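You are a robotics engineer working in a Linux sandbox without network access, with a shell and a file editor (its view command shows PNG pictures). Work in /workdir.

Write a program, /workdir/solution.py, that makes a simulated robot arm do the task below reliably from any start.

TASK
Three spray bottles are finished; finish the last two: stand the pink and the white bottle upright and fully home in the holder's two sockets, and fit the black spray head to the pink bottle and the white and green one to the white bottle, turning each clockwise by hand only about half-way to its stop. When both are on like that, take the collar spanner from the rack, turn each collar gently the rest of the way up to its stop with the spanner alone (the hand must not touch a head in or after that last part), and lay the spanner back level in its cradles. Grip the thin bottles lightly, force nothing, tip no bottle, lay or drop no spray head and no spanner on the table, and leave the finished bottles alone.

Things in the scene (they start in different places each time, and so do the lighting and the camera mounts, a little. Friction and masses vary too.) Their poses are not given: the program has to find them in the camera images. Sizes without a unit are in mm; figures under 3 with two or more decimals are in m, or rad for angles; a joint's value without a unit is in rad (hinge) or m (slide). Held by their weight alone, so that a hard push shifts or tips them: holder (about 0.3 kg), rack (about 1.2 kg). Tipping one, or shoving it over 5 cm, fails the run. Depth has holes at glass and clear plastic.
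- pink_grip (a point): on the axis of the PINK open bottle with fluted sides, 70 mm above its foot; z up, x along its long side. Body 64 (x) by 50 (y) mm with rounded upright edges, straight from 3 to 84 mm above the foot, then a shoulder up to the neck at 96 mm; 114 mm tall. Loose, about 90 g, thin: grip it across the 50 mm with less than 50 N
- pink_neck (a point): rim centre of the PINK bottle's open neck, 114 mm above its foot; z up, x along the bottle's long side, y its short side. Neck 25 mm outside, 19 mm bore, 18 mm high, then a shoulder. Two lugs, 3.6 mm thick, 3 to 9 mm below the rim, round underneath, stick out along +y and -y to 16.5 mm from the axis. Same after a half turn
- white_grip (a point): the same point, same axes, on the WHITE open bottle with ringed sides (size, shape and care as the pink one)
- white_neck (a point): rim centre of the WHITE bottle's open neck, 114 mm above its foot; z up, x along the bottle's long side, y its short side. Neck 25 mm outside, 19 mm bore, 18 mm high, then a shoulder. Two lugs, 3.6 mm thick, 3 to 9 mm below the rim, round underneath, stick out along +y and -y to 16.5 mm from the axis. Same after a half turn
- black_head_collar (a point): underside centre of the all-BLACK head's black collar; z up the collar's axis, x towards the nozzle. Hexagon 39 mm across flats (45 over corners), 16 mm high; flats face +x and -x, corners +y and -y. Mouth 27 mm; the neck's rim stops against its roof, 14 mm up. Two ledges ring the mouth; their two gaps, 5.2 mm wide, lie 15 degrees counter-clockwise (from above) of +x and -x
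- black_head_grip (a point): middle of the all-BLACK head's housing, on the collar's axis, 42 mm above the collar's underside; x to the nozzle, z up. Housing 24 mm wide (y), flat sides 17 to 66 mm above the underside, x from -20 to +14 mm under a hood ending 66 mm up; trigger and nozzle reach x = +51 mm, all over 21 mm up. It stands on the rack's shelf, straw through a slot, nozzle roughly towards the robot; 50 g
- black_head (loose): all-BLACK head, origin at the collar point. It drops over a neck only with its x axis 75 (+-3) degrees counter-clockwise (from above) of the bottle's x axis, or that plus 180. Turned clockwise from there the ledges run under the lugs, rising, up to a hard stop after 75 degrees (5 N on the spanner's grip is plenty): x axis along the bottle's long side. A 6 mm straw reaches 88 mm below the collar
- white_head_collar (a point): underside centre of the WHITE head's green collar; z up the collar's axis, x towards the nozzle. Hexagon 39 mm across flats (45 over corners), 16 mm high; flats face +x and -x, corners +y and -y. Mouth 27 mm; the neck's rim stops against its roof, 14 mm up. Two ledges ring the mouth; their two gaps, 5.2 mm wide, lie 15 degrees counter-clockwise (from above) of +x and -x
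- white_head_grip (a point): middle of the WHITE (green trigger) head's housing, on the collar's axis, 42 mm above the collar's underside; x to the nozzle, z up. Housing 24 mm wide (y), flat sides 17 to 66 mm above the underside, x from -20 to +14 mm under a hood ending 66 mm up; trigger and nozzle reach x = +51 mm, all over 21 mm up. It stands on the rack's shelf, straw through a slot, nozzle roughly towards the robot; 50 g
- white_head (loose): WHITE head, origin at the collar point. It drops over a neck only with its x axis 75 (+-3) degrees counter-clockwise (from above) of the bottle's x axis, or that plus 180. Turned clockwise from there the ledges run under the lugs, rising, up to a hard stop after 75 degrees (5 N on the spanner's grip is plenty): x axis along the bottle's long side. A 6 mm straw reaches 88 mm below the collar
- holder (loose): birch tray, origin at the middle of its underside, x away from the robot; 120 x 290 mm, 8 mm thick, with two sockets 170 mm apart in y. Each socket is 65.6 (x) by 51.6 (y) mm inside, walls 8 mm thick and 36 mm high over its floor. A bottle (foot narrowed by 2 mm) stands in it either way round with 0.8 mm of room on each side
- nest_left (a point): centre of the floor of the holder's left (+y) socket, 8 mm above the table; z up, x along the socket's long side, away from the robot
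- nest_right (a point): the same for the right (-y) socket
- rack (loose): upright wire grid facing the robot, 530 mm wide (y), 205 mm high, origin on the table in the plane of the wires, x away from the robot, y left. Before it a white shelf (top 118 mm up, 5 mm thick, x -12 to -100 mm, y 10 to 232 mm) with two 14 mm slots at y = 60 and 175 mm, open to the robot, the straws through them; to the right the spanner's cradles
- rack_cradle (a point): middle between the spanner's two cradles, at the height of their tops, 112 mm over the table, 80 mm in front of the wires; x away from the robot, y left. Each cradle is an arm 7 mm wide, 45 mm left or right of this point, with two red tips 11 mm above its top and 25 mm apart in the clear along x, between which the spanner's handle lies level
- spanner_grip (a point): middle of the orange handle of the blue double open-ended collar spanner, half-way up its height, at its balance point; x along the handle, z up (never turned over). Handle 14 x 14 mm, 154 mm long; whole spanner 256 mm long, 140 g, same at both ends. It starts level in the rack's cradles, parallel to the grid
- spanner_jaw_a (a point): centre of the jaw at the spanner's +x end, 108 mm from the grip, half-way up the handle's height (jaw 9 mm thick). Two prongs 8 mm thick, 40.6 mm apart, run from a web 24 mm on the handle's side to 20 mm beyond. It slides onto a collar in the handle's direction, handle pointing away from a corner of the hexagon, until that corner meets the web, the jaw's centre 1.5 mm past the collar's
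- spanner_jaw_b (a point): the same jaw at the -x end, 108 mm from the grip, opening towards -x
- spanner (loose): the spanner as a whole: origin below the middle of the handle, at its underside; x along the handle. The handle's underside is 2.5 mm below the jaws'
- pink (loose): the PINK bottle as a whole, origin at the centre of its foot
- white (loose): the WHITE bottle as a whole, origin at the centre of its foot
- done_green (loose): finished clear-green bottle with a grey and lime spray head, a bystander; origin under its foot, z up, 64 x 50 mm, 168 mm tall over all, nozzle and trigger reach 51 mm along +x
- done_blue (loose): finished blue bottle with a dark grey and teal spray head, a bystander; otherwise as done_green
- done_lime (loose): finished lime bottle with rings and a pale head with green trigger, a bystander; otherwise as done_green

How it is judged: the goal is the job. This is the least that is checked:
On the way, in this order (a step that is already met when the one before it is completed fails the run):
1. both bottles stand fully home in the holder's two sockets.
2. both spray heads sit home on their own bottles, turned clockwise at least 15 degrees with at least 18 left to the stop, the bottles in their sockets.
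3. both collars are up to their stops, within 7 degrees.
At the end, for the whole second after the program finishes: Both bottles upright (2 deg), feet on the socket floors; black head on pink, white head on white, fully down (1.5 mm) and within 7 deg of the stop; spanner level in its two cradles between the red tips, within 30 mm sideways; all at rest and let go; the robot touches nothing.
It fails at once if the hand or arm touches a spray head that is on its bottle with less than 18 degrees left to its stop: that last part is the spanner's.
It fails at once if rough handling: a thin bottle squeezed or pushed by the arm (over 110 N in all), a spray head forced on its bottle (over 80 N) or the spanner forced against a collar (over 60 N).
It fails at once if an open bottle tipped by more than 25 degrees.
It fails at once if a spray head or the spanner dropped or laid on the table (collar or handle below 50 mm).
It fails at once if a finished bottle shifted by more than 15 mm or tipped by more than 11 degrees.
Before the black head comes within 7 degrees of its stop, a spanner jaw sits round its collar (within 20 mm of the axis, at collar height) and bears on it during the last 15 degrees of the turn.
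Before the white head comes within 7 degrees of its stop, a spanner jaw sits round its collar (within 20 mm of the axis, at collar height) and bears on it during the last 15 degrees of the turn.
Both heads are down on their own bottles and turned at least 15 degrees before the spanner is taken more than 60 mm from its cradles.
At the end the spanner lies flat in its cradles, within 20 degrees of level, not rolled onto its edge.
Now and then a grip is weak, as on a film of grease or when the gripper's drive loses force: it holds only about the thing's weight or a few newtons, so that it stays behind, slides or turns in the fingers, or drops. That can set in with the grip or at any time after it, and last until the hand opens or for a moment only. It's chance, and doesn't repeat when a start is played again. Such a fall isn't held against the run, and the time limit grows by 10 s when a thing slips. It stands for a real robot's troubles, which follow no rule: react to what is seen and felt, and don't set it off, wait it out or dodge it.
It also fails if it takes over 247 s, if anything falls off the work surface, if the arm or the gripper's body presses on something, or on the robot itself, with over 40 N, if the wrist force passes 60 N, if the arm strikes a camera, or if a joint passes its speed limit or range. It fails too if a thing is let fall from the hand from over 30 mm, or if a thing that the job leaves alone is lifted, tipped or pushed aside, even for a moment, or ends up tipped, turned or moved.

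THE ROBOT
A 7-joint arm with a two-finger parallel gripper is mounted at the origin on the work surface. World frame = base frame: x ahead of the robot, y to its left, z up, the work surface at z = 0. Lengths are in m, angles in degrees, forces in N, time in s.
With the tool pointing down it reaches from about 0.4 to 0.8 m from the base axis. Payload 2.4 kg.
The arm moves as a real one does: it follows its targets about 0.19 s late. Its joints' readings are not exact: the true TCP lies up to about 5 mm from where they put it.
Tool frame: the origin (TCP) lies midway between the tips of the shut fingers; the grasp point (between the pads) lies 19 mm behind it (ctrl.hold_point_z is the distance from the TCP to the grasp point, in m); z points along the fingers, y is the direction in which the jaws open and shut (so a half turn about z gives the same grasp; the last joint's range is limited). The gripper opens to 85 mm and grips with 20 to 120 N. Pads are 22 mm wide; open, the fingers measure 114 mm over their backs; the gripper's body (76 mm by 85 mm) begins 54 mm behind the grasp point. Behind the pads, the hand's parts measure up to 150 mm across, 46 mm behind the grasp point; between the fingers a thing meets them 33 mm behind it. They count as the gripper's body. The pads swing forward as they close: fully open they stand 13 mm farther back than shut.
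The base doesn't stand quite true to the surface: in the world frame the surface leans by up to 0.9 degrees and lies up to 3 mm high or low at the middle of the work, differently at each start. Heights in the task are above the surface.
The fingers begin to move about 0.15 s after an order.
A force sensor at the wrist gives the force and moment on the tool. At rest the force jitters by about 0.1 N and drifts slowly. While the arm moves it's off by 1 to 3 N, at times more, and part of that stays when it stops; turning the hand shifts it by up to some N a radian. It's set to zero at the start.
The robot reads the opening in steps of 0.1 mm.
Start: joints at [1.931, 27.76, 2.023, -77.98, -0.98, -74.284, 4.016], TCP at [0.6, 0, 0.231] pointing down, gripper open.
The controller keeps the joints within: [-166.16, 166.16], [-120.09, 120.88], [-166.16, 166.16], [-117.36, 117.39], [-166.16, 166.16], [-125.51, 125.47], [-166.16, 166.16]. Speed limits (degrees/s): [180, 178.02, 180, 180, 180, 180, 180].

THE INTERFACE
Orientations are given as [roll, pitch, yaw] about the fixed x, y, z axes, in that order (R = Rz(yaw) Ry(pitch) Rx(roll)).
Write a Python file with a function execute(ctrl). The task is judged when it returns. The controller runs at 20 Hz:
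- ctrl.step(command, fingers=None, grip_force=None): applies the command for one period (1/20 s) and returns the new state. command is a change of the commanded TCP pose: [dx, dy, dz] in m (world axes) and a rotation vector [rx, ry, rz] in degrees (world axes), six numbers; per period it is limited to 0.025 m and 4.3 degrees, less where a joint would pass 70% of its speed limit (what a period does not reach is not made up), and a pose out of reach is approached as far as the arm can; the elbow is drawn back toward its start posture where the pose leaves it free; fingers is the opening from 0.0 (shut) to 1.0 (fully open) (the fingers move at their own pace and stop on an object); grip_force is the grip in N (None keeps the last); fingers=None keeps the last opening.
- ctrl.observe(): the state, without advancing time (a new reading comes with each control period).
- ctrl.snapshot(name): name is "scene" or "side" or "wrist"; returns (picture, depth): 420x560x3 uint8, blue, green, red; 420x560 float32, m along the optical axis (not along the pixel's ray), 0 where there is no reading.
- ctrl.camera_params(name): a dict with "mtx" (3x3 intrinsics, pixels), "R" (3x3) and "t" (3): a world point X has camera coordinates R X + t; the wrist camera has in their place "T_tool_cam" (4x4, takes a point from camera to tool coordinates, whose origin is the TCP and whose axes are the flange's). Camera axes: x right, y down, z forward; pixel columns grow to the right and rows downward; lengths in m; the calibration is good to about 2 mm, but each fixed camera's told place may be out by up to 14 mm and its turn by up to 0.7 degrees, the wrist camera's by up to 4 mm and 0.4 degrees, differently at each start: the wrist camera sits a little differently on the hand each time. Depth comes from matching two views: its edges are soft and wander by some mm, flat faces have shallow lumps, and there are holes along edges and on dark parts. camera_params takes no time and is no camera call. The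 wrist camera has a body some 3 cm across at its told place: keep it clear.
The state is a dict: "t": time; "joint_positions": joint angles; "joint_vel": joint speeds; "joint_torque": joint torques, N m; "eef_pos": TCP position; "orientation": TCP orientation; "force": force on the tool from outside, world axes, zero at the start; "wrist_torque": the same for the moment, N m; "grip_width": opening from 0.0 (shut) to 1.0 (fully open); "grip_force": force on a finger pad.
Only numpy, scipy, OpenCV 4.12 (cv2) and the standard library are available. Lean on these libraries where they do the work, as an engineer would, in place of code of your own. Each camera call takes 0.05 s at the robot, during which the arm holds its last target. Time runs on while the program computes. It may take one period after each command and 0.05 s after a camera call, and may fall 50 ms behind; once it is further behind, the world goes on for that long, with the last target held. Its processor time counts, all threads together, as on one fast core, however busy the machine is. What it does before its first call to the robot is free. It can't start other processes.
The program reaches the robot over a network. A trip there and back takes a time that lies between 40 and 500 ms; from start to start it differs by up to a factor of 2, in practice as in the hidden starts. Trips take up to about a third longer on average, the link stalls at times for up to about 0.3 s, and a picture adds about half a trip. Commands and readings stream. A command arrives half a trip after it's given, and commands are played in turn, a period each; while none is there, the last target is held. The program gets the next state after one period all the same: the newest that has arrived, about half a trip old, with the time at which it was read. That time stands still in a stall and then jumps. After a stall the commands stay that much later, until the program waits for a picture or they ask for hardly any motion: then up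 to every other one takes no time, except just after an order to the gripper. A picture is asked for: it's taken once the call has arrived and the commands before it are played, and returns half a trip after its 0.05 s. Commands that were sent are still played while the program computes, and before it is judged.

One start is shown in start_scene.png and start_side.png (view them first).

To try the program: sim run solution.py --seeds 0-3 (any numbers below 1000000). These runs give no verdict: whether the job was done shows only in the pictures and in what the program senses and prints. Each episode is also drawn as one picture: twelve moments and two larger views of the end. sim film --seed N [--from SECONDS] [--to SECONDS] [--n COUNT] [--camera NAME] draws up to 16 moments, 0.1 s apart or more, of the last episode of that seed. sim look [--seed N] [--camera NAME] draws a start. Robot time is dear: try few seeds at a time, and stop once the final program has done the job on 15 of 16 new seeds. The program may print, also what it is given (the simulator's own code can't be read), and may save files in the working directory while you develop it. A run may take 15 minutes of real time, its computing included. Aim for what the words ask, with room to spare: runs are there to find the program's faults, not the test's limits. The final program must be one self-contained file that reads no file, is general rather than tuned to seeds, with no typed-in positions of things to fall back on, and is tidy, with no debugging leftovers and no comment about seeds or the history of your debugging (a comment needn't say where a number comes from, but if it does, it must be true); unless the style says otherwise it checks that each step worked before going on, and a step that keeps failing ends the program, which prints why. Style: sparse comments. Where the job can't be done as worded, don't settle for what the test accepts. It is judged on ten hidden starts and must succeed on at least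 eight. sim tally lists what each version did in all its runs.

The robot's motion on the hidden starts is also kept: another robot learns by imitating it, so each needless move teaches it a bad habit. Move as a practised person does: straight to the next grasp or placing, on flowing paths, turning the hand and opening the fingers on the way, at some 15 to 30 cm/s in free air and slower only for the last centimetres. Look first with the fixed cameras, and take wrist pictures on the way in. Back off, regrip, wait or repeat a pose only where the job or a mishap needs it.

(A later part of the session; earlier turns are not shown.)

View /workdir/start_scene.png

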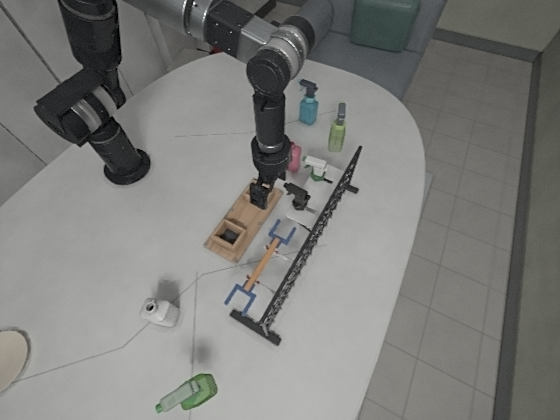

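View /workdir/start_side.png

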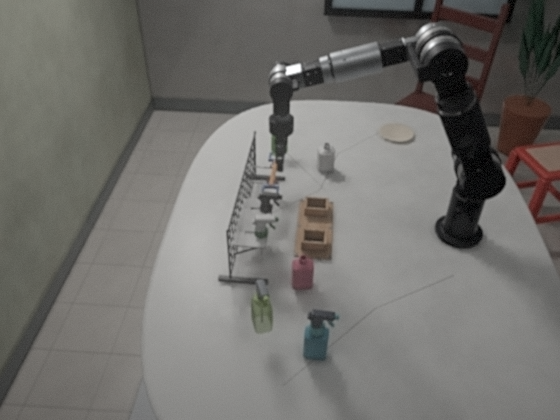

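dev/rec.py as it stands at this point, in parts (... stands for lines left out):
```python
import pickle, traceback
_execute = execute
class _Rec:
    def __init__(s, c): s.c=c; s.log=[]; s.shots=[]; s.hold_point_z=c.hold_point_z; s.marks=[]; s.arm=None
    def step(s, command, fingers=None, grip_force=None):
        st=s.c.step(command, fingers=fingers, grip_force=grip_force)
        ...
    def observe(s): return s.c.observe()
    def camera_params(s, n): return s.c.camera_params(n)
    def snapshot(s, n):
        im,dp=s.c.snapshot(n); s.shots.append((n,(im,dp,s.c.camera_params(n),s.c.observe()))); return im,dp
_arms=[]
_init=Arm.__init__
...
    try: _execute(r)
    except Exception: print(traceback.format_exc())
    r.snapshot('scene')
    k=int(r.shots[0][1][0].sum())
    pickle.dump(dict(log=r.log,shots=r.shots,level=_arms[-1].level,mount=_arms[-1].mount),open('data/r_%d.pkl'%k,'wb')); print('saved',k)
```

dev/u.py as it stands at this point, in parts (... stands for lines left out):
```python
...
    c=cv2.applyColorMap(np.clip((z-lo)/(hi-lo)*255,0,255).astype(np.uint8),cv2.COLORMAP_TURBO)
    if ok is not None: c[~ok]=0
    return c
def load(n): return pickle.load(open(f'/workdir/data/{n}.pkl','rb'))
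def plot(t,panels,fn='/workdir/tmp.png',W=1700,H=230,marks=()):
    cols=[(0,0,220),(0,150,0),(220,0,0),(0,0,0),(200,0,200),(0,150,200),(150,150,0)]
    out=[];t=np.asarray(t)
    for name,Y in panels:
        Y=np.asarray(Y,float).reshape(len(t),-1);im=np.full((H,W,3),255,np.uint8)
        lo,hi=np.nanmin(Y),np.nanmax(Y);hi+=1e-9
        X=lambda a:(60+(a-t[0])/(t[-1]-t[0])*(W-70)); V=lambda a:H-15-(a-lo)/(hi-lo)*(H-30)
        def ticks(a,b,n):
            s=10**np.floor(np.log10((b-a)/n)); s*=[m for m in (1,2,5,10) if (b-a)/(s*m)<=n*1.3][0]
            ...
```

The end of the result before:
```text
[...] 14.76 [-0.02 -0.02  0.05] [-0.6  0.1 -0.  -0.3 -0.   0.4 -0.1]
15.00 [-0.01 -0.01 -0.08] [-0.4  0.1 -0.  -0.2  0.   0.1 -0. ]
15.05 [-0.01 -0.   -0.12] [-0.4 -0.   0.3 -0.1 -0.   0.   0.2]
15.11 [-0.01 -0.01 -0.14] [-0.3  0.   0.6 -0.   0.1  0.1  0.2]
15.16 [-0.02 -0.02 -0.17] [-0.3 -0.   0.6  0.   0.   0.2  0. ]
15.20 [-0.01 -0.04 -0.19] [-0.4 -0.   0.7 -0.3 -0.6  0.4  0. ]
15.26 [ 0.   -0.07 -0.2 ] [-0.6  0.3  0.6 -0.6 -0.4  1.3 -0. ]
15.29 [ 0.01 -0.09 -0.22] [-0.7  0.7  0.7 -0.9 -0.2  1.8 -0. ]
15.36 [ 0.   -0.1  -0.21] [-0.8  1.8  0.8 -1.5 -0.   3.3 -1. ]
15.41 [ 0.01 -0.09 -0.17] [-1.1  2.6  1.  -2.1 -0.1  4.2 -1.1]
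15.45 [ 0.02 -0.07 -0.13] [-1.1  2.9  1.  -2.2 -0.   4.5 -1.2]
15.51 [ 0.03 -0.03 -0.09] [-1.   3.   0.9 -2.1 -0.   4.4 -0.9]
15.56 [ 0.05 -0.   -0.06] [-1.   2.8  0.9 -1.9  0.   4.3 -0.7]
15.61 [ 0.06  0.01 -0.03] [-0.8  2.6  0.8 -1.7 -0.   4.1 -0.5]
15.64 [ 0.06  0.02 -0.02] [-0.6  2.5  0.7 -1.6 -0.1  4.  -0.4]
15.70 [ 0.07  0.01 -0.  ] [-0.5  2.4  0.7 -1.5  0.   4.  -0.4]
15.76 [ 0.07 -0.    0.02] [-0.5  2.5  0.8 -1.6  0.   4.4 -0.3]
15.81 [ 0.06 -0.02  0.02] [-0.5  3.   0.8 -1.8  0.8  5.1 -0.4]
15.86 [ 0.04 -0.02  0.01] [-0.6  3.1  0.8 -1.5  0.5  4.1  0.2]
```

```bash
cd /workdir; python3 - <<'E'
s=open('dev/p1.py').read()
s=s.replace("[corners((0, 0, 5.5), (59.9, 144.9, 1))]","[corners((0, 0, 4.3), (59.75, 144.9, 0.6))]")
open('dev/p1.py','w').write(s)
E
python3 dev/t5.py 2 | cut -c1-140; cat > dev/t6.py <<'E'
import sys;sys.path.insert(0,'dev')
from t4 import *
D=load('r2');v=view(D,16);T0=v.tool@inv(shift(z=-14)@DOWN)
for sh,sl in ((SPANNER,(6,.3,6,.3,6,.3)),(SPANNER._replace(outlines=()),(6,.3,6,.3,6,.3)),(SPANNER,(6,.1,6,.05,6,.05))):
    B,s=v.fit(sh,T0,sl);print(offset(T0,B),s)
B,s=v.fit(SPANNER,T0,(6,.3,6,.3,6,.3))
X,px,n=v.silhouette(SPANNER,inv(v.pose)@B)
a=over(v,[(B,X,(0,255,0))],(280,105),125,105,5);b=over(v,[(B,X,(0,255,0))],(280,315),125,105,5)
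cv2.imwrite('tmp.png',np.vstack([a,b]))
E
python3 dev/t6.py
```

View /workdir/tmp.png

```text
3 [ 482.25 -261.22  176.05] [array([0.2 , 1.49, 0.41, 0.07]), array([-0.02,  1.49,  0.49,  0.07])] [ 0.35  0.2  -0.21] [-22.49  26.07  -4.07
4 [477.95 -94.43 116.24] [array([0.21, 0.51, 0.42, 0.08]), array([-0.03,  0.51,  0.25,  0.08])] [ 0.04  0.63 -0.1 ] [  -4.86   22.99   -3.69
5 [479.85 -93.06  66.94] [array([0.53, 0.59, 0.8 , 0.16]), array([0.05, 0.59, 0.72, 0.16])] [ 0.01  0.6  -0.01] [  -4.81   27.47   -3.48 -10
6 [496.13 317.21 175.49] [array([ 1.51, -0.33,  0.05,  0.13]), array([ 1.12, -0.33, -0.18,  0.13])] [ 0.44 -0.05  0.16] [ 31.28  27.75   5.9
7 [487.8   76.58 116.55] [array([0.34, 0.04, 0.08, 0.  ]), array([0.34, 0.04, 0.11, 0.  ])] [ 0.02 -0.47  0.15] [  17.46   23.93   -6.54 -10
8 [487.08  75.54  97.19] [array([-0.1 , -0.24,  0.48,  0.17]), array([-0.6 , -0.24,  0.43,  0.17])] [ 0.01 -0.44  0.13] [  16.73   25.36   -
9 [648.29  80.93 222.97] [array([-0.15, -0.21, -0.14,  0.81]), array([-2.54, -0.23, -0.19,  0.81])] [ 0.15 -0.76  0.01] [  8.5   35.17   1.7
10 [477.77 -92.49 244.97] [array([-0.12,  0.59, -0.12,  0.79]), array([-2.48,  0.58, -0.27,  0.79])] [-0.17  0.35 -0.69] [ -9.    13.64   1.
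11 [478.86 -93.08 131.  ] [array([-0.21,  0.31,  0.53,  0.7 ]), array([-2.3 ,  0.3 ,  0.37,  0.7 ])] [-0.    0.64 -0.17] [  -0.93   23.07   
12 [653.39 196.28 222.58] [array([-0.49,  0.02, -0.57,  0.66]), array([-2.44,  0.01, -0.48,  0.66])] [ 0.51 -0.03  0.14] [ 19.21  39.45  -0.
13 [485.11  77.78 275.27] [array([1.1 , 0.36, 0.  , 0.85]), array([-1.44,  0.34, -0.13,  0.85])] [-0.72 -0.04 -0.62] [  8.76  12.22   4.19 -
14 [487.75  76.59 159.99] [array([0.15, 0.19, 0.02, 0.73]), array([-2.01,  0.17, -0.14,  0.73])] [-0.25 -0.37 -0.03] [  18.19   20.94   -7.5
[-0.82 -0.34  0.85  0.44 -0.13  0.33] 0.998017839444995
[-0.75  0.09  0.91 -0.06  0.18  0.07] 1.0
[-1.34 -0.14  0.59  0.07 -0.28  0.21] 0.9960474308300395
```

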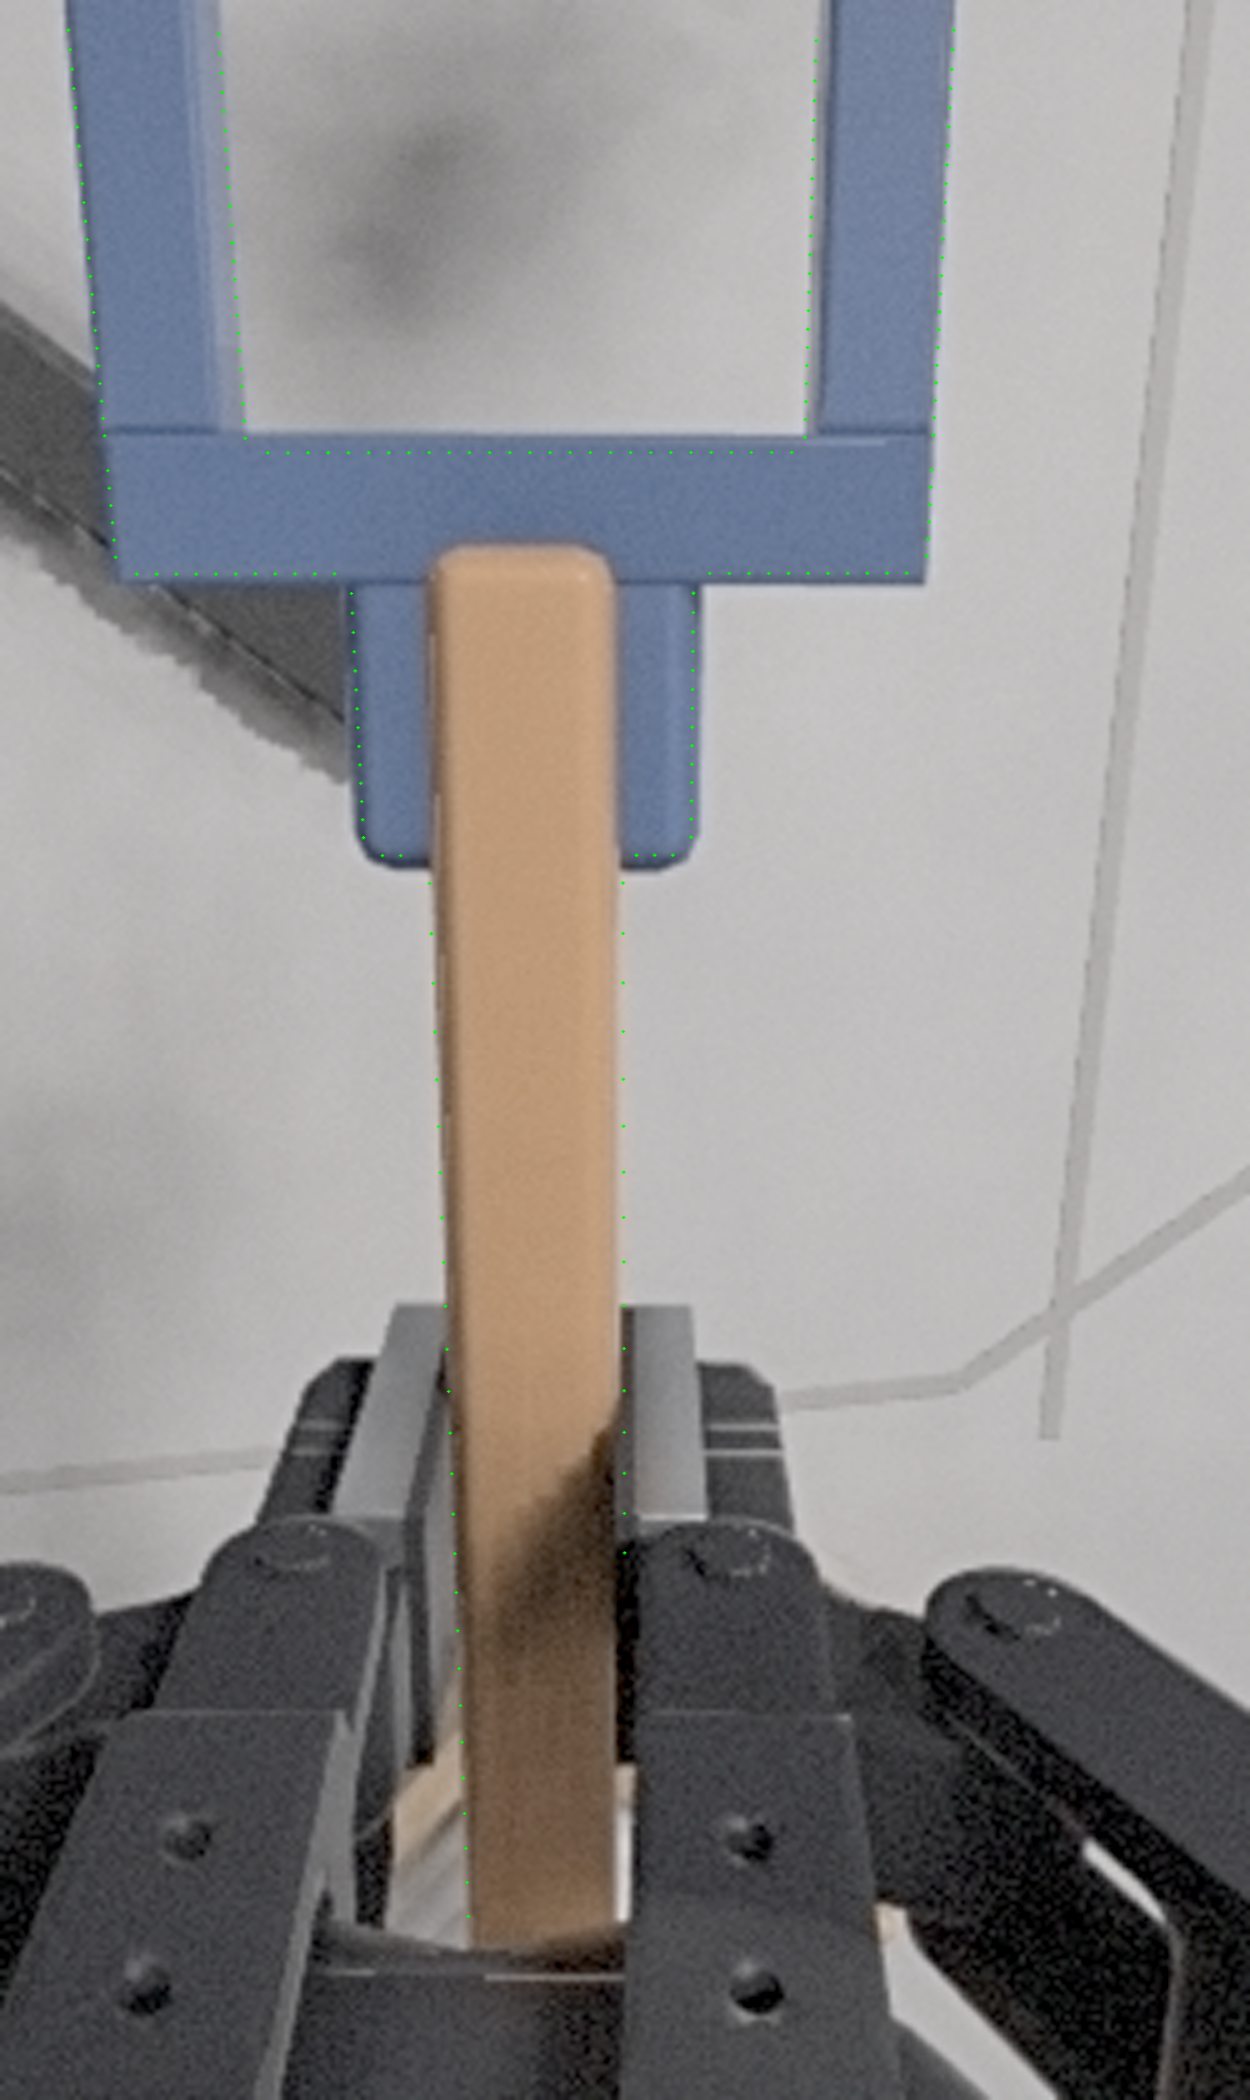

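```bash
cd /workdir; python3 - <<'E'
s=open('dev/p1.py').read()
s=s.replace("""((80, 0, (4, 28.3, 4.5)), (104, 24.3, (20, 4, 4.5)), (104, -24.3, (20, 4, 4.5)),
                       (66, 0, (10, 12, 4.5)))]""","""((64, 0, (10, 12, 4.5)), (79, 0, (5, 28.3, 4.5)),
                       (105, 24.3, (22, 4, 4.5)), (105, -24.3, (22, 4, 4.5)))]""")
s=s.replace("""SPANNER = Shape(blocks_distance(SPANNER_PARTS), ((-135, -36, -12), (135, 36, 16)),
                [corners(centre, np.subtract(half, (0, 0, 0.7))) for centre, half in SPANNER_PARTS])""","SPANNER = Shape(blocks_distance(SPANNER_PARTS), ((-135, -36, -5), (135, 36, 16)))")
s=s.replace("""# channel: weights of blue, green and red under which the inside is darker (None: any colour step).""","""# channel: weights of blue, green and red under which the inside of an outline is darker.""")
s=s.replace("""    if slope.ndim == 3:
        slope = np.linalg.norm(slope, axis=2)
""","")
s=s.replace("""        prior, picture = pose, self.picture.astype(np.float32)
        if shape.channel is not None:
            picture = cv2.GaussianBlur(cv2.transform(picture, np.array([shape.channel], float)), (0, 0), 0.7)
""","""        prior = pose
        if shape.outlines:
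            picture = cv2.transform(self.picture.astype(np.float32), np.array([shape.channel], float))
            picture = cv2.GaussianBlur(picture, (0, 0), 0.7)
""")
s=s.replace("""

STANDING = (10, 10, 3, 0.15, 0.15, 15)
""","""
    def search(self, shape, guesses, slack):
        \"\"\"Fit from whichever guess lies on the most depth points.\"\"\"
        middle = np.mean([guess[:3, 3] for guess in guesses], axis=0)
        span = np.abs(shape.box).max() + max(np.linalg.norm(guess[:3, 3] - middle) for guess in guesses)
        cloud = self.inside(shift(*middle), ((-span, -span, max(-span, 3 - middle[2])), (span, span, span)), 900)
        gaps = np.abs(shape.distance(np.vstack([apply(inv(guess), cloud) for guess in guesses])))
        best = np.minimum(gaps, 5).reshape(len(guesses), -1).sum(axis=1).argmin()
        return self.fit(shape, guesses[best], slack, (12, 10, 8, 6, 4, 3, 2.5, 2.5))


STANDING = (10, 10, 3, 0.05, 0.05, 15)
LOOSE = (10, 10, 10, 10, 10, 15)
""")
a=s.index("def redness");b=s.index("def spot_bottles")
s=s[:a]+'''def find_holder(view):
    blue, green, red = cv2.split(view.picture.astype(np.int16))
    for points, _ in view.blobs((red - blue > 18) & (green > blue) & (view.points[..., 2] < 55), 1500):
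        guess = facing(rectangle(points)[0] @ shift(yaw=90), 0)
        pose, share = view.fit(HOLDER, guess, STANDING, reach=(8, 5, 3, 3))
        if share > 0.7:
            return pose
    raise Failure("the holder was not found")


'''+s[b:]
a=s.index("def find_spanner")
s=s[:a]+'''def find_spanner(view, holder):
    blue, green, red = cv2.split(view.picture.astype(np.float32))
    handle = view.points[view.good & (red - blue > 0.4 * red + 5) & (green - blue > 0.12 * red + 5)]
    handle = handle[::len(handle) // 2000 + 1]
    handle = handle[HOLDER.distance(apply(inv(holder), handle)) > 4]
    if len(handle) < 150:
        return None
    handle = handle[np.linalg.norm(handle - np.median(handle, axis=0), axis=1) < 110]
    along, centre = cv2.fitLine(handle, cv2.DIST_HUBER, 0, 0.01, 0.01).reshape(2, 3)
    line = shift(*centre, np.degrees(np.arctan2(along[1], along[0]))) @ twist([0, 0, 0, 0, -np.degrees(np.arcsin(along[2])), 0])
    jaws = apply(inv(line), view.points[view.good & (blue - red > 25) & (blue - green > 15)])
    jaws = jaws[np.all(np.abs(jaws) < (200, 35, 35), axis=1)]
    if len(jaws) < 100:
        return None
    jaws = jaws[::len(jaws) // 200 + 1]
    guesses = [twist([slide, 0, -6, roll, 0, 0]) for slide in range(-48, 49, 6) for roll in (0, -20, 20)]
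    costs = [np.minimum(np.abs(SPANNER.distance(apply(inv(guess), jaws))), 8).mean() for guess in guesses]
    pose, share = view.fit(SPANNER, line @ guesses[np.argmin(costs)], LOOSE)
    return pose if share > 0.6 else None
'''
s=s.replace("""class Failure(Exception):
    pass
""",'''class Failure(Exception):
    """The job cannot go on."""


class Mishap(Exception):
    """A step went wrong, with the hand left open, and can be tried again."""
''')
open('dev/p1.py','w').write(s)

s=open('dev/p2.py').read()
s=s.replace("""            if stop is not None and stop():
                return self.halt()
        return True

    def press""","""            if stop is not None and stop():
                return self.halt()
        else:
            if free and limit >= 1:
                self.sent = changed(self.pose, self.trim)  # the controller has dropped part of a command
        return True

    def press""") if 0 else s
a=s.index("# pose: the tool in the thing's frame")
s=s[:a]+'''# pose: the tool in the thing's frame; width: where the fingers should stop; opening: on the way in and out.
Grasp = namedtuple("Grasp", "name shape pose width opening force")
BOTTLE_GRASP = Grasp("bottle", BOTTLE, shift(z=58) @ DOWN, 49.6, 72, 32)
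HEAD_GRASP = Grasp("spray head", HEAD, shift(x=-1, z=23, yaw=180) @ DOWN, 23.6, 46, 45)
SPANNER_GRASP = Grasp("spanner", SPANNER, shift(z=-16) @ DOWN, 13.0, 36, 70)

LEFT, RIGHT = 1, -1
COLLAR_HOME = 100.3
ENTRY_ANGLE = 75
HAND_TURN = {LEFT: 41, RIGHT: 38}  # the left one a little more, to keep the spanner's grip within reach
JAW, STANDOFF = 108, 40
OVER_HEADS = 206
TRIES = 4
IN_HAND = (6, 0.15, 6, 0.1, 6, 0.1)


def say(arm, *a):
    print("%6.1f" % arm.states[-1]["t"], *[np.round(x, 2) if isinstance(x, (np.ndarray, float)) else x for x in a])


def d(T):
    return np.r_[T[:3, 3], turn_of((inv(upright(T)) @ T)[:3, :3])[:2], yaw_of(T)]


def persist(step, *arguments):
    for _ in range(TRIES):
        try:
            return step(*arguments)
        except Mishap as mishap:
            reason = mishap
            print("Mishap:", reason)
    raise Failure(f"{reason}, after {TRIES} tries")


class Hand:
    """Gripping, carrying and setting down, with a watch on the grip."""

    def __init__(self, arm):
        self.arm = arm
        self.grasp = self.held = self.source = self.gripped = None

    @property
    def thing(self):
        return self.arm.goal @ self.held

    def take(self, grasp, pose, above, tool=None):
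        """Come down on the thing from the tool height `above` and grip it."""
        arm, tool = self.arm, pose @ grasp.pose if tool is None else tool
        self.grasp, self.held, self.source = grasp, inv(tool) @ pose, pose
        arm.set_fingers(grasp.opening)
        arm.zero_load()
        clear = arm.move((at_height(tool, above), FAST), (raised(tool, 10), 220), (tool, BRISK), stop=lambda: arm.load()[2] > 12)
        if not (clear and arm.settle(4)):
            raise Mishap(f"the fingers met something on the way to the {grasp.name}")
        arm.work_fingers(0, grasp.force)
        self.gripped = arm.opening
        say(arm, " grip", arm.opening, arm.states[-1]["grip_force"])
        if abs(arm.opening - grasp.width) > 2.5:
            self.give_up("was missed")

    def release(self):
        self.arm.work_fingers(self.grasp.opening)

    def give_up(self, reason):
        self.release()
        raise Mishap(f"the {self.grasp.name} {reason}")

    def slipped(self):
        return abs(self.arm.opening - self.gripped) > 2.5

    def weak(self):
        return all(state["grip_force"] < 0.65 * self.grasp.force for state in list(self.arm.states)[-2:])

    def shifted(self):
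        """How far the thing has slid and turned from where it was gripped."""
        moved = offset(self.held @ self.grasp.pose, np.eye(4))
        return np.linalg.norm(moved[:3]), np.linalg.norm(moved[3:])

    def measure(self, view):
        """Find the thing in the fingers afresh and return its pose."""
        shape, expected = self.grasp.shape, view.tool @ self.held
        pose, share = view.fit(shape, expected, IN_HAND)
        if self.arm.opening > 6 and (share < 0.8 or self.slipped() or np.abs(offset(expected, pose)).max() > 3):
            guesses = [view.tool @ twist([0, 0, -19, 0, pitch, 0]) @ shift(z=19 + slide) @ inv(self.grasp.pose)
                       for slide in range(-14, 50, 7) for pitch in range(-42, 43, 7)]
            pose, share = max((pose, share), view.search(shape, guesses, (8, 1, 8, 2, 8, 3)), key=lambda fit: fit[1])
        say(self.arm, " in hand", offset(expected, pose), share, self.arm.states[-1]["force"], self.arm.states[-1]["grip_force"], self.arm.opening)
        pads = np.array([(x, 0, z) for x in (-10, 0, 10) for z in range(-36, 1, 4)])
        if self.arm.opening < 6 or share < 0.6 or shape.distance(apply(inv(pose) @ view.tool, pads)).min() > 10:
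            self.give_up("slipped out of the fingers")
        self.held, self.gripped = inv(view.tool) @ pose, self.arm.opening
        return pose

    def carry(self, *legs):
        """Carry the thing through the legs and return a picture taken at their end, with the thing measured."""
        arm, end = self.arm, legs[-1][0]
        fresh = np.linalg.norm(change(self.thing, self.source)[:3]) < 5

        def troubled():
            near = np.linalg.norm(change(arm.pose @ self.held, self.source)[:2]) < 12
            return self.slipped() or (fresh and near and self.weak())

        if not (arm.move(*legs, about=self.held, stop=troubled) and arm.settle(1.3, stop=self.slipped)):
            if arm.opening < 6:
                self.give_up("slipped out of the fingers")
            pose = self.measure(arm.look(3))
            if fresh and np.linalg.norm(change(pose, self.source)[:2]) < 35:
                self.set_down(self.source)
                self.give_up("was not held firmly")
            top = max(pose[2, 3], *(leg[0][2, 3] for leg in legs))
            arm.move(*arch(pose, end, top, top, (0.8,)), about=self.held)
        view = arm.look()
        self.measure(view)
        return view

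    def set_down(self, pose):
        arm = self.arm
        arm.zero_load()
        above = at_height(pose, max(self.thing[2, 3], pose[2, 3] + 8))
        arm.press((above, BRISK), (raised(pose, 8), 70), (pose, CREEP), about=self.held, stop=lambda: arm.load()[2] > 4)


class Job:
    def __init__(self, ctrl):
        self.arm = arm = Arm(ctrl)
        self.hand = Hand(arm)
        view = arm.first_view
        self.holder, self.racked = find_holder(view), find_heads(view)
        spanner = find_spanner(view, self.holder)
        if spanner is None or not self.racked:
            raise Failure("the spanner and a spray head were not found on the rack")
        self.cradle = self.spanner = upright(facing(spanner, -90))
        self.rack = self.cradle @ shift(yaw=90)
        self.spots = spot_bottles([arm.survey("scene"), arm.survey("side")], self.rack)[:2]
        if len(self.spots) < 2:
            raise Failure("two open bottles were not found")
        self.colours, self.bottles, self.heads, self.tight = {}, {}, {}, set()
        say(arm, "holder", d(self.holder), np.round(self.spots).tolist(), list(self.racked))

    def run(self):
        self.spots.sort(key=lambda place: place[1])
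        for side in (RIGHT, LEFT):
            persist(self.stand_bottle, side)
            self.spots.pop(0)
        if len(set(self.colours.values())) < 2:
            raise Failure("the two bottles could not be told apart")
        for _ in range(2):
            waiting = [side for side, colour in self.colours.items() if side not in self.heads and colour in self.racked]
            if not waiting:
                raise Failure("a spray head was not found on the rack")
            persist(self.fit_head, min(waiting, key=lambda side: self.racked[self.colours[side]][1, 3]))
        persist(self.use_spanner)

    def track_holder(self, view):
        pose, share = view.fit(HOLDER, self.holder, (3, 3, 2, 0.1, 0.1, 1.5), (8, 5, 3, 2.5, 2.5), (6, 4, 3, 2))
        say(self.arm, " holder moved", offset(self.holder, pose), share)
        if share > 0.6:
            moved = pose @ inv(self.holder)
            self.holder = pose
            for poses in (self.bottles, self.heads):
                poses.update({side: moved @ poses[side] for side in poses})

    def socket(self, side):
        return self.holder @ shift(0, 85 * side, 8)

    # -- bottles

    def is_home(self, bottle, side):
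        x, y, z = offset(self.socket(side), bottle)[:3]
        return max(abs(x), abs(y)) < 4 and abs(z) < 2 and tilt_of(bottle) < 2

    def stand_bottle(self, side):
        arm, hand = self.arm, self.hand
        arm.set_fingers(BOTTLE_GRASP.opening)
        top, shares = (212, (0.55,)) if arm.goal[2, 3] > 200 else (165, (0.2,))
        arm.move(*arch(arm.goal, shift(*self.spots[0], 175) @ DOWN, 135, top, shares))
        bottle, colour = find_bottle(arm.look(2.5), self.spots[0])
        if bottle is None:
            raise Failure("no upright open bottle is where one should be")
        say(arm, colour, d(bottle))
        bottle = facing(bottle, 0)
        if not self.is_home(bottle, side):
            try:
                hand.take(BOTTLE_GRASP, bottle, bottle[2, 3] + 128)
                bottle = self.insert_bottle(side, hand.carry(*arch(bottle, raised(self.socket(side), 58), 66, 76, (0.15, 0.8))))
            except Mishap:
                self.spots[0] = arm.pose[:2, 3]
                raise
        self.colours[side], self.bottles[side] = colour, bottle

    def insert_bottle(self, side, view):
        arm, hand = self.arm, self.hand
        for _ in range(TRIES):
            self.track_holder(view)
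            home = self.socket(side)
            arm.zero_load()
            ok = arm.press((raised(home, 43), 70), (raised(home, 27), 25), (raised(home, 5), 70), (raised(home, -0.2), CREEP),
                      about=hand.held, stop=lambda: arm.load()[2] > 5)
            bottle = hand.measure(arm.look(free=False))
            say(arm, " seated", ok, offset(home, bottle), arm.load())
            if 2 <= offset(home, bottle)[2] < 24:
                hand.set_down(home)
                bottle = hand.measure(arm.look(free=False))
                if not self.is_home(bottle, side):
                    hand.give_up("did not go right down in its socket")
            if self.is_home(bottle, side):
                hand.release()
                return bottle
            view = hand.carry((at_height(bottle, 56), SLOW), (raised(home, 52), SLOW))
        raise Failure("a bottle does not go into its socket")

    # -- heads

    def angle_left(self, head):
        return wrap(yaw_of(head) - yaw_of(self.holder) - 45, 180) + 45

    def is_down(self, head, side):
        x, y, z = offset(self.socket(side), head)[:3]
        return np.hypot(x, y) < 5 and abs(z - COLLAR_HOME) < 2 and tilt_of(head) < 5

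    def fit_head(self, side):
        arm, hand, colour = self.arm, self.hand, self.colours[side]
        guess = self.racked[colour]
        hover = at_height(upright(guess) @ HEAD_GRASP.pose, 222)
        arm.move(*arch(arm.goal, hover, 135 if hand.grasp is BOTTLE_GRASP else 188, 208, (0.4,)))
        view = arm.look(2.5)
        self.racked.update(find_heads(view))
        on_rack = np.linalg.norm(change(self.socket(side), self.racked[colour])[:2]) > 30
        head, share = view.fit(HEAD, self.racked[colour], STANDING if on_rack else LOOSE)
        say(arm, colour, "head", d(head), share)
        if share < 0.7:
            raise Failure(f"the {colour} bottle's spray head is not where it should be")
        self.racked[colour] = head
        if not (self.is_down(head, side) and self.angle_left(head) < 50):
            hand.take(HEAD_GRASP, head, 195)
            if not self.is_down(head, side):
                self.insert_head(side, hand.carry(*self.head_route(head, side, on_rack)))
            head = self.turn_head(side)
        self.heads[side] = head

    def over_neck(self, side, height):
        return facing(self.bottles[side], 180) @ shift(z=COLLAR_HOME + height, yaw=ENTRY_ANGLE)

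    def head_route(self, head, side, on_rack):
        hover = self.over_neck(side, 135)
        if not on_rack:
            return [(head @ shift(z=30), SLOW), (raised(upright(head), 105), BRISK), (hover, BRISK)]
        out = shift(*(-42 * self.rack[:3, 0])) @ head
        return [(raised(head, 48), 200), (raised(out, 100), FAST), (at_height(between(out, hover, 0.4), 248), FAST), (hover, FAST)]

    def insert_head(self, side, view):
        arm, hand = self.arm, self.hand
        for nudge in (0, 0, 2.5, -2.5):
            self.track_holder(view)
            neck, share = view.fit(NECK, self.bottles[side], (2, 2, 0.1, 0.15, 0.15, 0.7), (5, 3, 3, 2.5, 2.5), (3, 2, 2))
            say(arm, " neck", offset(self.bottles[side], neck), share, offset(self.socket(side), facing(neck, 0)))
            if share < 0.7 or not self.is_home(neck, side):
                raise Failure("a bottle is no longer home in its socket")
            self.bottles[side] = neck
            self.racked[self.colours[side]] = home = self.over_neck(side, 0) @ shift(yaw=nudge)
            arm.zero_load()
            ok = arm.press((raised(home, 112), BRISK), (raised(home, 34), 170), (raised(home, 21), SLOW), (home, CREEP),
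                      about=hand.held, stop=lambda: arm.load()[2] > 4 or hand.slipped())
            say(arm, " down", ok, offset(home, arm.pose @ hand.held), arm.load())
            if offset(home, arm.pose @ hand.held)[2] < 1.6:
                return
            head = hand.measure(arm.look(free=False))
            if hand.weak() and offset(home, head)[2] < 16:
                hand.give_up("was not held firmly")
            view = hand.carry((raised(head, 12), SLOW), (raised(home, 125), 170))
        raise Failure("a spray head does not go down over its neck")

    def turn_head(self, side):
        arm, hand = self.arm, self.hand
        turn = ENTRY_ANGLE - HAND_TURN[side] - self.angle_left(hand.thing)
        arm.move((hand.thing @ shift(yaw=turn), SLOW), about=hand.held, rate=45, free=False, bear=2,
                 stop=lambda: abs(arm.load()[5]) > 0.2)
        self.racked[self.colours[side]] = hand.thing
        self.racked[self.colours[side]] = head = hand.measure(arm.look(2.5, False))
        say(arm, " turned", offset(self.socket(side), head), arm.load())
        if not self.is_down(head, side) or self.angle_left(head) > 50:
            hand.give_up("did not go down and turn")
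        hand.release()
        return head

    # -- spanner

    def track_head(self, view, side):
        """Measure a fitted head again; True if it was seen well."""
        guess = self.heads[side]
        pose, share = view.fit(HEAD, guess, (3, 3, 1.5, 0.3, 0.3, 12))
        if share < 0.9:
            pose, share = view.search(HEAD, [guess @ shift(yaw=yaw) for yaw in range(-40, 41, 8)], (3, 3, 1.5, 0.3, 0.3, 12))
        say(self.arm, " head", side, offset(self.heads[side], pose), share, len(view.inside(pose, HEAD.box, 9999)), "left", self.angle_left(pose))
        if share < 0.8 or len(view.inside(pose, HEAD.box)) < 500:
            return False
        self.heads[side] = pose
        if abs(self.angle_left(pose)) < 4.5:
            self.tight.add(side)
        else:
            self.tight.discard(side)
        return True

    def on_collar(self, side):
        """The spanner with a jaw round the collar and its handle pointing away from the other bottle."""
        return facing(self.heads[side] @ shift(z=8, yaw=90), -70) @ shift(x=-side * JAW)

    def take_spanner(self):
        arm, hand = self.arm, self.hand
        hover = at_height(self.cradle @ shift(-30, -55) @ SPANNER_GRASP.pose, 205)
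        arm.move(*arch(arm.goal, hover, 188, 200, (0.2,)))
        view = arm.look()
        spanner, share = view.fit(SPANNER, self.cradle, STANDING)
        say(arm, "spanner", offset(self.cradle, spanner), share)
        if share < 0.7:
            raise Failure("the spanner is not in its cradles")
        self.track_holder(view)
        self.track_head(view, RIGHT)
        hand.take(SPANNER_GRASP, spanner, 150)

    def over_heads(self, legs, end):
        start = legs[-1][0] if legs else self.hand.thing
        return [*legs, *arch(start, end, OVER_HEADS - 6, OVER_HEADS + 4, (0.12,))]

    def turn_collar(self, side, legs):
        """Bring the spanner, after the given legs, to a collar and turn that; return the legs that lead off it."""
        arm, hand = self.arm, self.hand
        ready = self.on_collar(side) @ shift(x=-side * STANDOFF)
        if side == LEFT:
            view = hand.carry(*self.over_heads(legs, at_height(ready @ shift(88, -55), OVER_HEADS)))
            self.track_holder(view)
            self.track_head(view, side)
        elif hand.thing[2, 3] < 130 and not legs:
            hand.carry(*arch(hand.thing, raised(ready, 28), 152, 158, (0.2, 0.75)))
        else:
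            hand.carry(*self.over_heads(legs, at_height(ready, OVER_HEADS)))
        slide, turn = hand.shifted()
        if hand.weak() or slide > 7 or turn > 6:
            self.lay_spanner([])
            raise Mishap("the spanner was not held firmly")

        head, on = self.heads[side], self.on_collar(side)
        ready = on @ shift(x=-side * STANDOFF)
        arm.zero_load()

        def blocked():
            return np.linalg.norm(arm.load()[:3]) > 5 or hand.slipped()

        ok = arm.press((at_height(ready, min(hand.thing[2, 3], 190)), FAST), (raised(ready, 8), 200), (ready, BRISK),
                       (on @ shift(x=-side * 22), 30), (on, 36), about=hand.held, stop=blocked)
        say(arm, " on", ok, arm.load())
        if ok:
            axis, left = hand.held @ inv(on) @ head, self.angle_left(head)
            ok = arm.press((head @ shift(yaw=-left), SLOW), (head @ shift(yaw=-left - 8.5), SLOW), about=axis, rate=(24, 7),
                      stop=lambda: blocked() or arm.load()[5] > 0.2)
            say(arm, " turned", ok, left, offset(head, arm.pose @ axis), arm.load())
            self.heads[side] = head @ shift(yaw=-left)
            self.tight.add(side)
            on = arm.goal @ axis @ shift(yaw=4) @ inv(axis) @ hand.held
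            return [(on, 25), (on @ shift(x=-side * 30), 70), (raised(on @ shift(x=-side * 46), 12), BRISK)]
        return [(at_height(ready, hand.thing[2, 3]), SLOW)]

    def lay_spanner(self, legs):
        arm, hand = self.arm, self.hand
        hand.carry(*self.over_heads(legs, at_height(self.cradle, OVER_HEADS)))
        self.cradle_spanner()

    def cradle_spanner(self):
        arm, hand = self.arm, self.hand
        arm.zero_load()
        ok = arm.press((raised(self.cradle, 55), FAST), (raised(self.cradle, 22), 200), (raised(self.cradle, 6), 60), (self.cradle, CREEP),
                  about=hand.held, stop=lambda: arm.load()[2] > 5)
        say(arm, " laid", ok, arm.load())
        hand.release()

    def use_spanner(self):
        arm, hand = self.arm, self.hand
        self.take_spanner()
        legs = []
        for _ in range(2 * TRIES):
            loose = [side for side in (RIGHT, LEFT) if side not in self.tight]
            if loose:
                legs = self.turn_collar(loose[0], legs)
                if loose[0] in self.tight:
                    continue
            view = hand.carry(*self.over_heads(legs, self.holder @ shift(85, 20, 235, -90)))
            legs = []
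            self.track_holder(view)
            self.tight = {side for side in (RIGHT, LEFT) if self.track_head(view, side)} & self.tight
            if len(self.tight) == 2:
                break
        else:
            raise Failure("a collar does not come up to its stop")
        self.cradle_spanner()
        arm.move((raised(arm.goal, 60), FAST))
        spanner, share = arm.look(4).fit(SPANNER, self.cradle, LOOSE)
        say(arm, "end", offset(self.cradle, spanner), share)


def execute(ctrl):
    try:
        Job(ctrl).run()
    except Failure as failure:
        print("Stopped:", failure)
'''
open('dev/p2.py','w').write(s)
s=open('dev/rec.py').read()
s=s.replace("s.shots.append((n,(im,dp,s.c.camera_params(n),s.c.observe()))); return im,dp","""e=(n,(im,dp,s.c.camera_params(n),s.c.observe()))
        if s.f is None: k=int(im.sum()); s.f=open('data/r_%d.pkl'%k,'wb'); print('saved',k)
        a=_arms[-1]; pickle.dump((e,s.log,a.level,getattr(a,'mount',None)),s.f); s.f.flush(); s.log=[]; return im,dp""").replace("s.arm=None","s.f=None")
s=s[:s.index("    k=int(r.shots[0]")]
open('dev/rec.py','w').write(s)
s=open('dev/u.py').read()
s=s.replace("def load(n): return pickle.load(open(f'/workdir/data/{n}.pkl','rb'))","""def load(n):
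    f=open(f'/workdir/data/{n}.pkl','rb')
    if n[0]!='r': return pickle.load(f)
    D=dict(log=[],shots=[])
    while True:
        try: e,l,D['level'],D['mount']=pickle.load(f)
        except EOFError: return D
        D['log']+=l;D['shots'].append(e)""")
open('dev/u.py','w').write(s)
E
cat > dev/t1.py <<'E'
import sys,time;sys.path.insert(0,'dev')
from u import load,np,Rot
from p1 import *
def tool(s): return frame(Rot.from_euler('xyz',s['orientation'],degrees=True).as_matrix(),s['eef_pos']*1e3)
def desc(T): return np.r_[T[:3,3],tilt_of(T),yaw_of(T)].round(1) if T is not None else None
if __name__=='__main__':
  for i in range(36):
    D=load(f's{i}');im,d,p,s=D['wrist'];t0=time.process_time()
    told=p['T_tool_cam'].copy();told[:3,3]*=1e3;m=calibrate(im,p['mtx'],told)
    L=table_frame(View(im,d,p['mtx'],tool(s)@m));v=View(im,d,p['mtx'],inv(L)@tool(s)@m);v.mask_hand(inv(L)@tool(s),85)
    H=find_holder(v);hs=find_heads(v);sp=find_spanner(v,H);B=[]
    for n in ('scene','side'):
        im,d,p,s=D[n];T=inv(frame(p['R'],p['t']*1e3));w=View(im,d,p['mtx'],T);B.append(View(im,d,p['mtx'],inv(table_frame(w))@T))
    print(i,'%.2fs'%(time.process_time()-t0),desc(sp),list(hs),np.round(spot_bottles(B,facing(sp,90)@shift(yaw=-90))).tolist())
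E
OMP_NUM_THREADS=1 python3 dev/t1.py; dev/go.sh 2,3
```

```text
0 0.10s [ 654.  -113.8  119.3    0.1   91.4] ['white'] [[498.0, -322.0], [457.0, 293.0]]
seed 2: ran (69.57 s, 0.5 s of it while the program computed)
  peaks (forces smoothed over 0.04 s; joint_speed as a share of its limit): {'wrist_N': 11.34, 'joint_speed': 0.5}
  printed:
    saved 83229026
       0.0 holder [482.82  -9.17   0.08  -0.02   0.03  -3.3 ] [[481.0, -262.0], [496.0, 318.0]] ['white']
       2.6 white [ 472.56 -273.02    0.27    0.      0.01   13.81]
       4.1  grip 49.5 35.92
       6.2  in hand [-1.27  0.03 -0.26 -0.01  0.16 -0.  ] 0.98 [-0.02  0.06 -1.07] 34.37 49.5
       6.2  holder moved [ 0.22  0.33  0.44 -0.02  0.04 -0.01] 0.98
       8.4  in hand [ 0.06 -0.   -0.01 -0.   -0.01  0.  ] 0.81 [-0.11 -0.54  1.1 ] 34.62 49.5
       8.4  seated True [ 0.32  0.65  0.2   0.02 -0.02  0.07] [-0.03 -0.44  1.1  -0.13  0.03 -0.02]
      11.6 pink [481.24 308.45  -1.26   0.     0.01  19.87]
      13.2  grip 49.5 34.91
      15.2  in hand [ 0.91  0.02  0.25 -0.02 -0.02 -0.01] 0.99 [-0.2   0.05 -0.85] 34.73 49.5
      15.2  holder moved [ 0.17 -0.37 -0.32  0.01  0.07  0.03] 0.97
      17.5  in hand [-0.16 -0.02  0.01  0.    0.08 -0.  ] 0.81 [-0.16 -0.12  0.47] 34.86 49.5
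      17.5  seated True [-0.11  0.15  0.19  0.03  0.07 -0.01] [ 0.02 -0.14  0.6  -0.01  0.01  0.  ]
      20.0 white head [ 648.26   81.77  117.21    0.01   -0.   -177.59] 0.98
      21.3  grip 23.54 44.85
      23.8  in hand [ 0.52 -0.04 -0.1   0.02 -0.1   0.  ] 0.99 [-0.1   0.19 -0.33] 44.09 23.54
      23.8  holder moved [ 0.44  0.27 -0.21 -0.03 -0.06  0.12] 0.97
      23.8  neck [ 0.36  0.13 -0.22  0.09 -0.11  0.2 ] 0.92 [ 0.68  0.78 -0.02  0.11 -0.14  0.27]
      26.6  down True [ 0.02 -0.12  0.59 -0.03  0.   -0.  ] [-0.08 -0.15 -0.18 -0.   -0.   -0.01]
      28.4  in hand [-0.17 -0.03  0.    0.01  0.09  0.  ] 0.99 [-0.44 -0.88  4.81] 44.72 23.54
      28.4  turned [   0.18    0.64  100.1     0.33    0.09 -142.76] [-0.34 -0.78  4.25 -0.15  0.03 -0.01]
      31.4 pink head [653.05 195.83 117.14   0.    -0.01 168.35] 0.98
      32.8  grip 23.54 44.66
      35.6  in hand [ 0.17 -0.02  0.49  0.01 -0.09  0.  ] 0.99 [-0.    0.43 -0.51] 44.02 23.54
      35.6  holder moved [ 0.37 -0.16 -0.09 -0.   -0.02 -0.01] 0.96
      35.6  neck [-0.36 -0.2  -0.25 -0.01 -0.03  0.02] 0.93 [-0.47 -0.04 -0.06  0.02  0.04  0.01]
      38.5  down True [ 0.07 -0.15  0.8  -0.04 -0.01 -0.  ] [ 0.13 -0.37 -0.09 -0.    0.   -0.  ]
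      40.4  in hand [ 0.2  -0.01 -0.03  0.01 -0.24 -0.  ] 0.99 [-0.98 -0.25  6.59] 44.72 23.54
      40.4  turned [  -1.05   -0.27  100.03   -0.44   -0.09 -145.87] [-0.35 -0.69  4.62 -0.05  0.07 -0.01]
      43.5 spanner [-0.42  1.6   0.42 -0.    0.02 -0.57] 0.96
      43.5  holder moved [-0.8   0.43  0.45  0.07  0.04 -0.03] 0.97
      43.5  head -1 [-0.21  0.3  -0.31 -0.04 -0.02  0.56] 0.97 8380 left 37.8
      45.4  grip 12.65 69.05
      47.0  in hand [-0.48  0.06  0.26  0.    0.05  0.02] 1.0 [ 0.01 -0.3  -1.36] 68.9 12.65
      48.9  on True [-0.01  0.25 -0.    0.01  0.01  0.  ]
      52.2  turned True 37.8 [  0.41   0.23  -0.03  -0.    -0.02 -46.1 ] [ 0.44  1.09 -0.14  0.1  -0.01  0.08]
      55.6  in hand [ 0.15  0.03  0.07  0.03 -0.02  0.01] 1.0 [ 0.05 -0.03 -1.71] 68.9 12.65
      55.6  holder moved [ 0.97  0.75 -0.35  0.04  0.02 -0.18] 0.97
      55.6  head 1 [ 0.75 -0.33 -0.11  0.17  0.36 -0.71] 0.99 6156 left 33.42
      58.3  on True [-0.28  0.25  0.08  0.   -0.02  0.  ]
      61.5  turned True 33.42 [  0.2    0.13  -0.08  -0.05  -0.02 -41.69] [ 0.53 -0.81  0.83 -0.24 -0.2   0.2 ]
      64.8  in hand [ 0.21  0.03 -0.08  0.01  0.02  0.  ] 1.0 [-0.32  0.27 -1.39] 68.9 12.65
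      64.8  holder moved [-0.66 -0.    0.06 -0.01  0.04  0.1 ] 0.97
      64.8  head -1 [ 0.85  0.33 -0.04 -0.15 -0.03 -1.3 ] 0.99 7627 left -1.3
      64.8  head 1 [-0.58 -0.76  0.19 -0.04  0.12  0.73] 0.97 5057 left 0.73
      66.7  laid True [-0.03 -0.09 -0.12 -0.   -0.   -0.01]
      68.0 end [ 0.7   0.85  0.04 -0.17  0.07 -0.3 ] 0.97
seed 3: ran (67.06 s, 0.5 s of it while the program computed)
  peaks (forces smoothed over 0.04 s; joint_speed as a share of its limit): {'wrist_N': 10.71, 'joint_speed': 0.48}
  printed:
    saved 76556065
       0.0 holder [479.14 -12.14   0.19   0.01   0.04   1.16] [[533.0, -303.0], [469.0, 339.0]] ['pink']
       2.5 pink [ 530.35 -303.19    0.71   -0.     -0.    -12.3 ]
       4.0  grip 49.39 36.85
       5.9  in hand [-0.32 -0.01 -0.56  0.01 -0.07 -0.  ] 0.99 [-0.12 -0.1  -1.23] 35.41 49.39
       5.9  holder moved [ 0.29 -0.19  0.59 -0.03  0.06 -0.06] 0.99
       8.2  in hand [ 0.03  0.04  0.03 -0.02 -0.01 -0.  ] 0.83 [-0.07 -0.02 -1.3 ] 35.39 49.39
       8.2  seated True [-0.11  0.04  0.2  -0.01 -0.   -0.  ] [ 0.   -0.13 -0.02 -0.01 -0.   -0.  ]
      11.3 white [457.24 340.98  -2.26   0.     0.01  18.26]
      12.8  grip 49.5 34.15
      15.2  in hand [-0.03  0.02 -0.13 -0.01  0.39  0.01] 0.98 [-0.01  0.04 -1.09] 34.19 49.5
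      15.2  holder moved [-0.43 -0.86 -0.78 -0.02  0.08 -0.15] 0.98
      17.3  in hand [-0.09 -0.    0.    0.    0.06  0.  ] 0.83 [-0.34  0.02 -1.05] 34.13 49.5
      17.3  seated True [-0.09  0.09  0.27  0.01  0.05  0.  ] [-0.22  0.01  0.01  0.    0.09 -0.01]
      19.4 pink head [642.    63.48 117.13   0.    -0.   179.41] 0.98
      20.8  grip 23.54 44.85
      23.4  in hand [ 0.14 -0.02 -0.28  0.01  0.03  0.  ] 0.99 [ 0.02 -0.01 -0.72] 44.03 23.54
      23.4  holder moved [ 0.48  0.72  0.3  -0.05 -0.03  0.16] 0.96
      23.4  neck [-0.45  0.46 -0.39  0.04 -0.06 -0.54] 0.93 [-0.56  0.5  -0.19  0.03 -0.06 -0.54]
      26.0  down True [ 0.01 -0.14  0.82 -0.04  0.   -0.  ] [-0.33 -0.1  -0.34 -0.01  0.01 -0.  ]
      27.5  in hand [ 0.08 -0.02  0.01  0.01  0.03  0.  ] 0.99 [-0.18  0.2  -1.15] 44.21 23.54
      27.5  turned [  -1.26    0.42   99.57    0.11   -0.02 -142.61] [-0.27  0.24  0.66 -0.01 -0.01  0.01]
      30.1 white head [ 645.1   178.08  116.51    0.     -0.01 -168.78] 0.98
      31.5  grip 23.54 44.72
      34.0  in hand [-0.13  0.01  0.28 -0.   -0.19  0.  ] 0.99 [-0.2  -0.06 -0.12] 44.02 23.54
      34.0  holder moved [-0.3  -0.17 -0.42 -0.02 -0.02  0.04] 0.96
      34.0  neck [ 0.24 -0.51 -0.39  0.   -0.08 -0.28] 0.93 [ 0.15 -0.42 -0.12  0.01 -0.02 -0.27]
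      36.7  down True [ 0.07 -0.13  0.87 -0.03 -0.01  0.  ] [-0.54  0.01  0.01 -0.    0.    0.  ]
      38.5  in hand [ 0.08 -0.02 -0.02  0.01 -0.09  0.  ] 0.99 [0.25 0.07 1.6 ] 44.3 23.54
      38.5  turned [  -0.12   -0.56   99.58   -0.08   -0.08 -145.8 ] [ 0.15 -0.36  2.   -0.02 -0.04  0.  ]
      41.7 spanner [-0.54  1.35  0.66  0.   -0.01  0.02] 0.96
      41.7  holder moved [ 0.72  0.11  0.4   0.04 -0.04 -0.06] 0.96
      41.7  head -1 [-0.39 -0.61 -0.18 -0.09  0.11  0.41] 0.96 7973 left 37.8
      43.2  grip 12.65 69.23
      44.8  in hand [-0.66  0.02  0.17  0.02  0.12 -0.01] 1.0 [ 0.69 -0.1  -1.45] 69.07 12.65
      46.7  on True [-0.24 -0.01 -0.17  0.01  0.    0.  ]
      49.9  turned True 37.8 [  0.54   0.25  -0.02   0.    -0.02 -46.  ] [ 0.28  0.34  0.02  0.12 -0.11  0.02]
      53.3  in hand [ 0.31  0.01  0.11  0.02 -0.02 -0.01] 1.0 [ 0.1  -0.   -1.37] 69.07 12.65
      53.3  holder moved [-1.02  0.03 -0.42  0.04 -0.03 -0.73] 0.97
      53.3  head 1 [ 1.24 -0.44 -0.15  0.19  0.04 -0.98] 0.99 6178 left 33.22
      55.8  on True [ 0.04  0.14  0.01  0.01 -0.02  0.02]
      58.9  turned False 33.22 [  0.26   0.09  -0.06  -0.05  -0.02 -41.55] [ 0.93 -0.79  0.52 -0.18 -0.22  0.22]
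      62.3  in hand [-0.09  0.03 -0.1   0.   -0.06  0.  ] 1.0 [ 0.34 -0.04 -1.35] 69.07 12.65
      62.3  holder moved [0.28 0.38 0.18 0.01 0.01 0.21] 0.96
      62.3  head -1 [-0.59  0.88  0.09 -0.07 -0.   -1.3 ] 0.98 7601 left -1.3
      62.3  head 1 [-0.34 -0.93  0.1  -0.16  0.1  -0.06] 0.97 4774 left -0.06
      64.3  laid True [ 0.13 -0.21 -0.11 -0.   -0.    0.  ]
      65.6 end [ 1.49  1.27  0.37  0.29  0.05 -0.32] 0.97
seed 2 drawn, picture: /workdir/pics/film_43_2.png
seed 3 drawn, picture: /workdir/pics/film_43_3.png
2 run
Traceback (most recent call last):
  File "/workdir/dev/t1.py", line 14, in <module>
    print(i,'%.2fs'%(time.process_time()-t0),desc(sp),list(hs),np.round(spot_bottles(B,facing(sp,90)@shift(yaw=-90))).tolist())
                                                                                       ~~~~~~^^^^^^^
  File "/workdir/dev/p1.py", line 83, in facing
    return pose if abs(wrap(yaw_of(pose) - yaw)) <= 90 else pose @ shift(yaw=180)
                            ~~~~~~^^^^^^
  File "/workdir/dev/p1.py", line 62, in yaw_of
    return np.degrees(np.arctan2(pose[1, 0], pose[0, 0]))
                                 ~~~~^^^^^^
TypeError: 'NoneType' object is not subscriptable
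```

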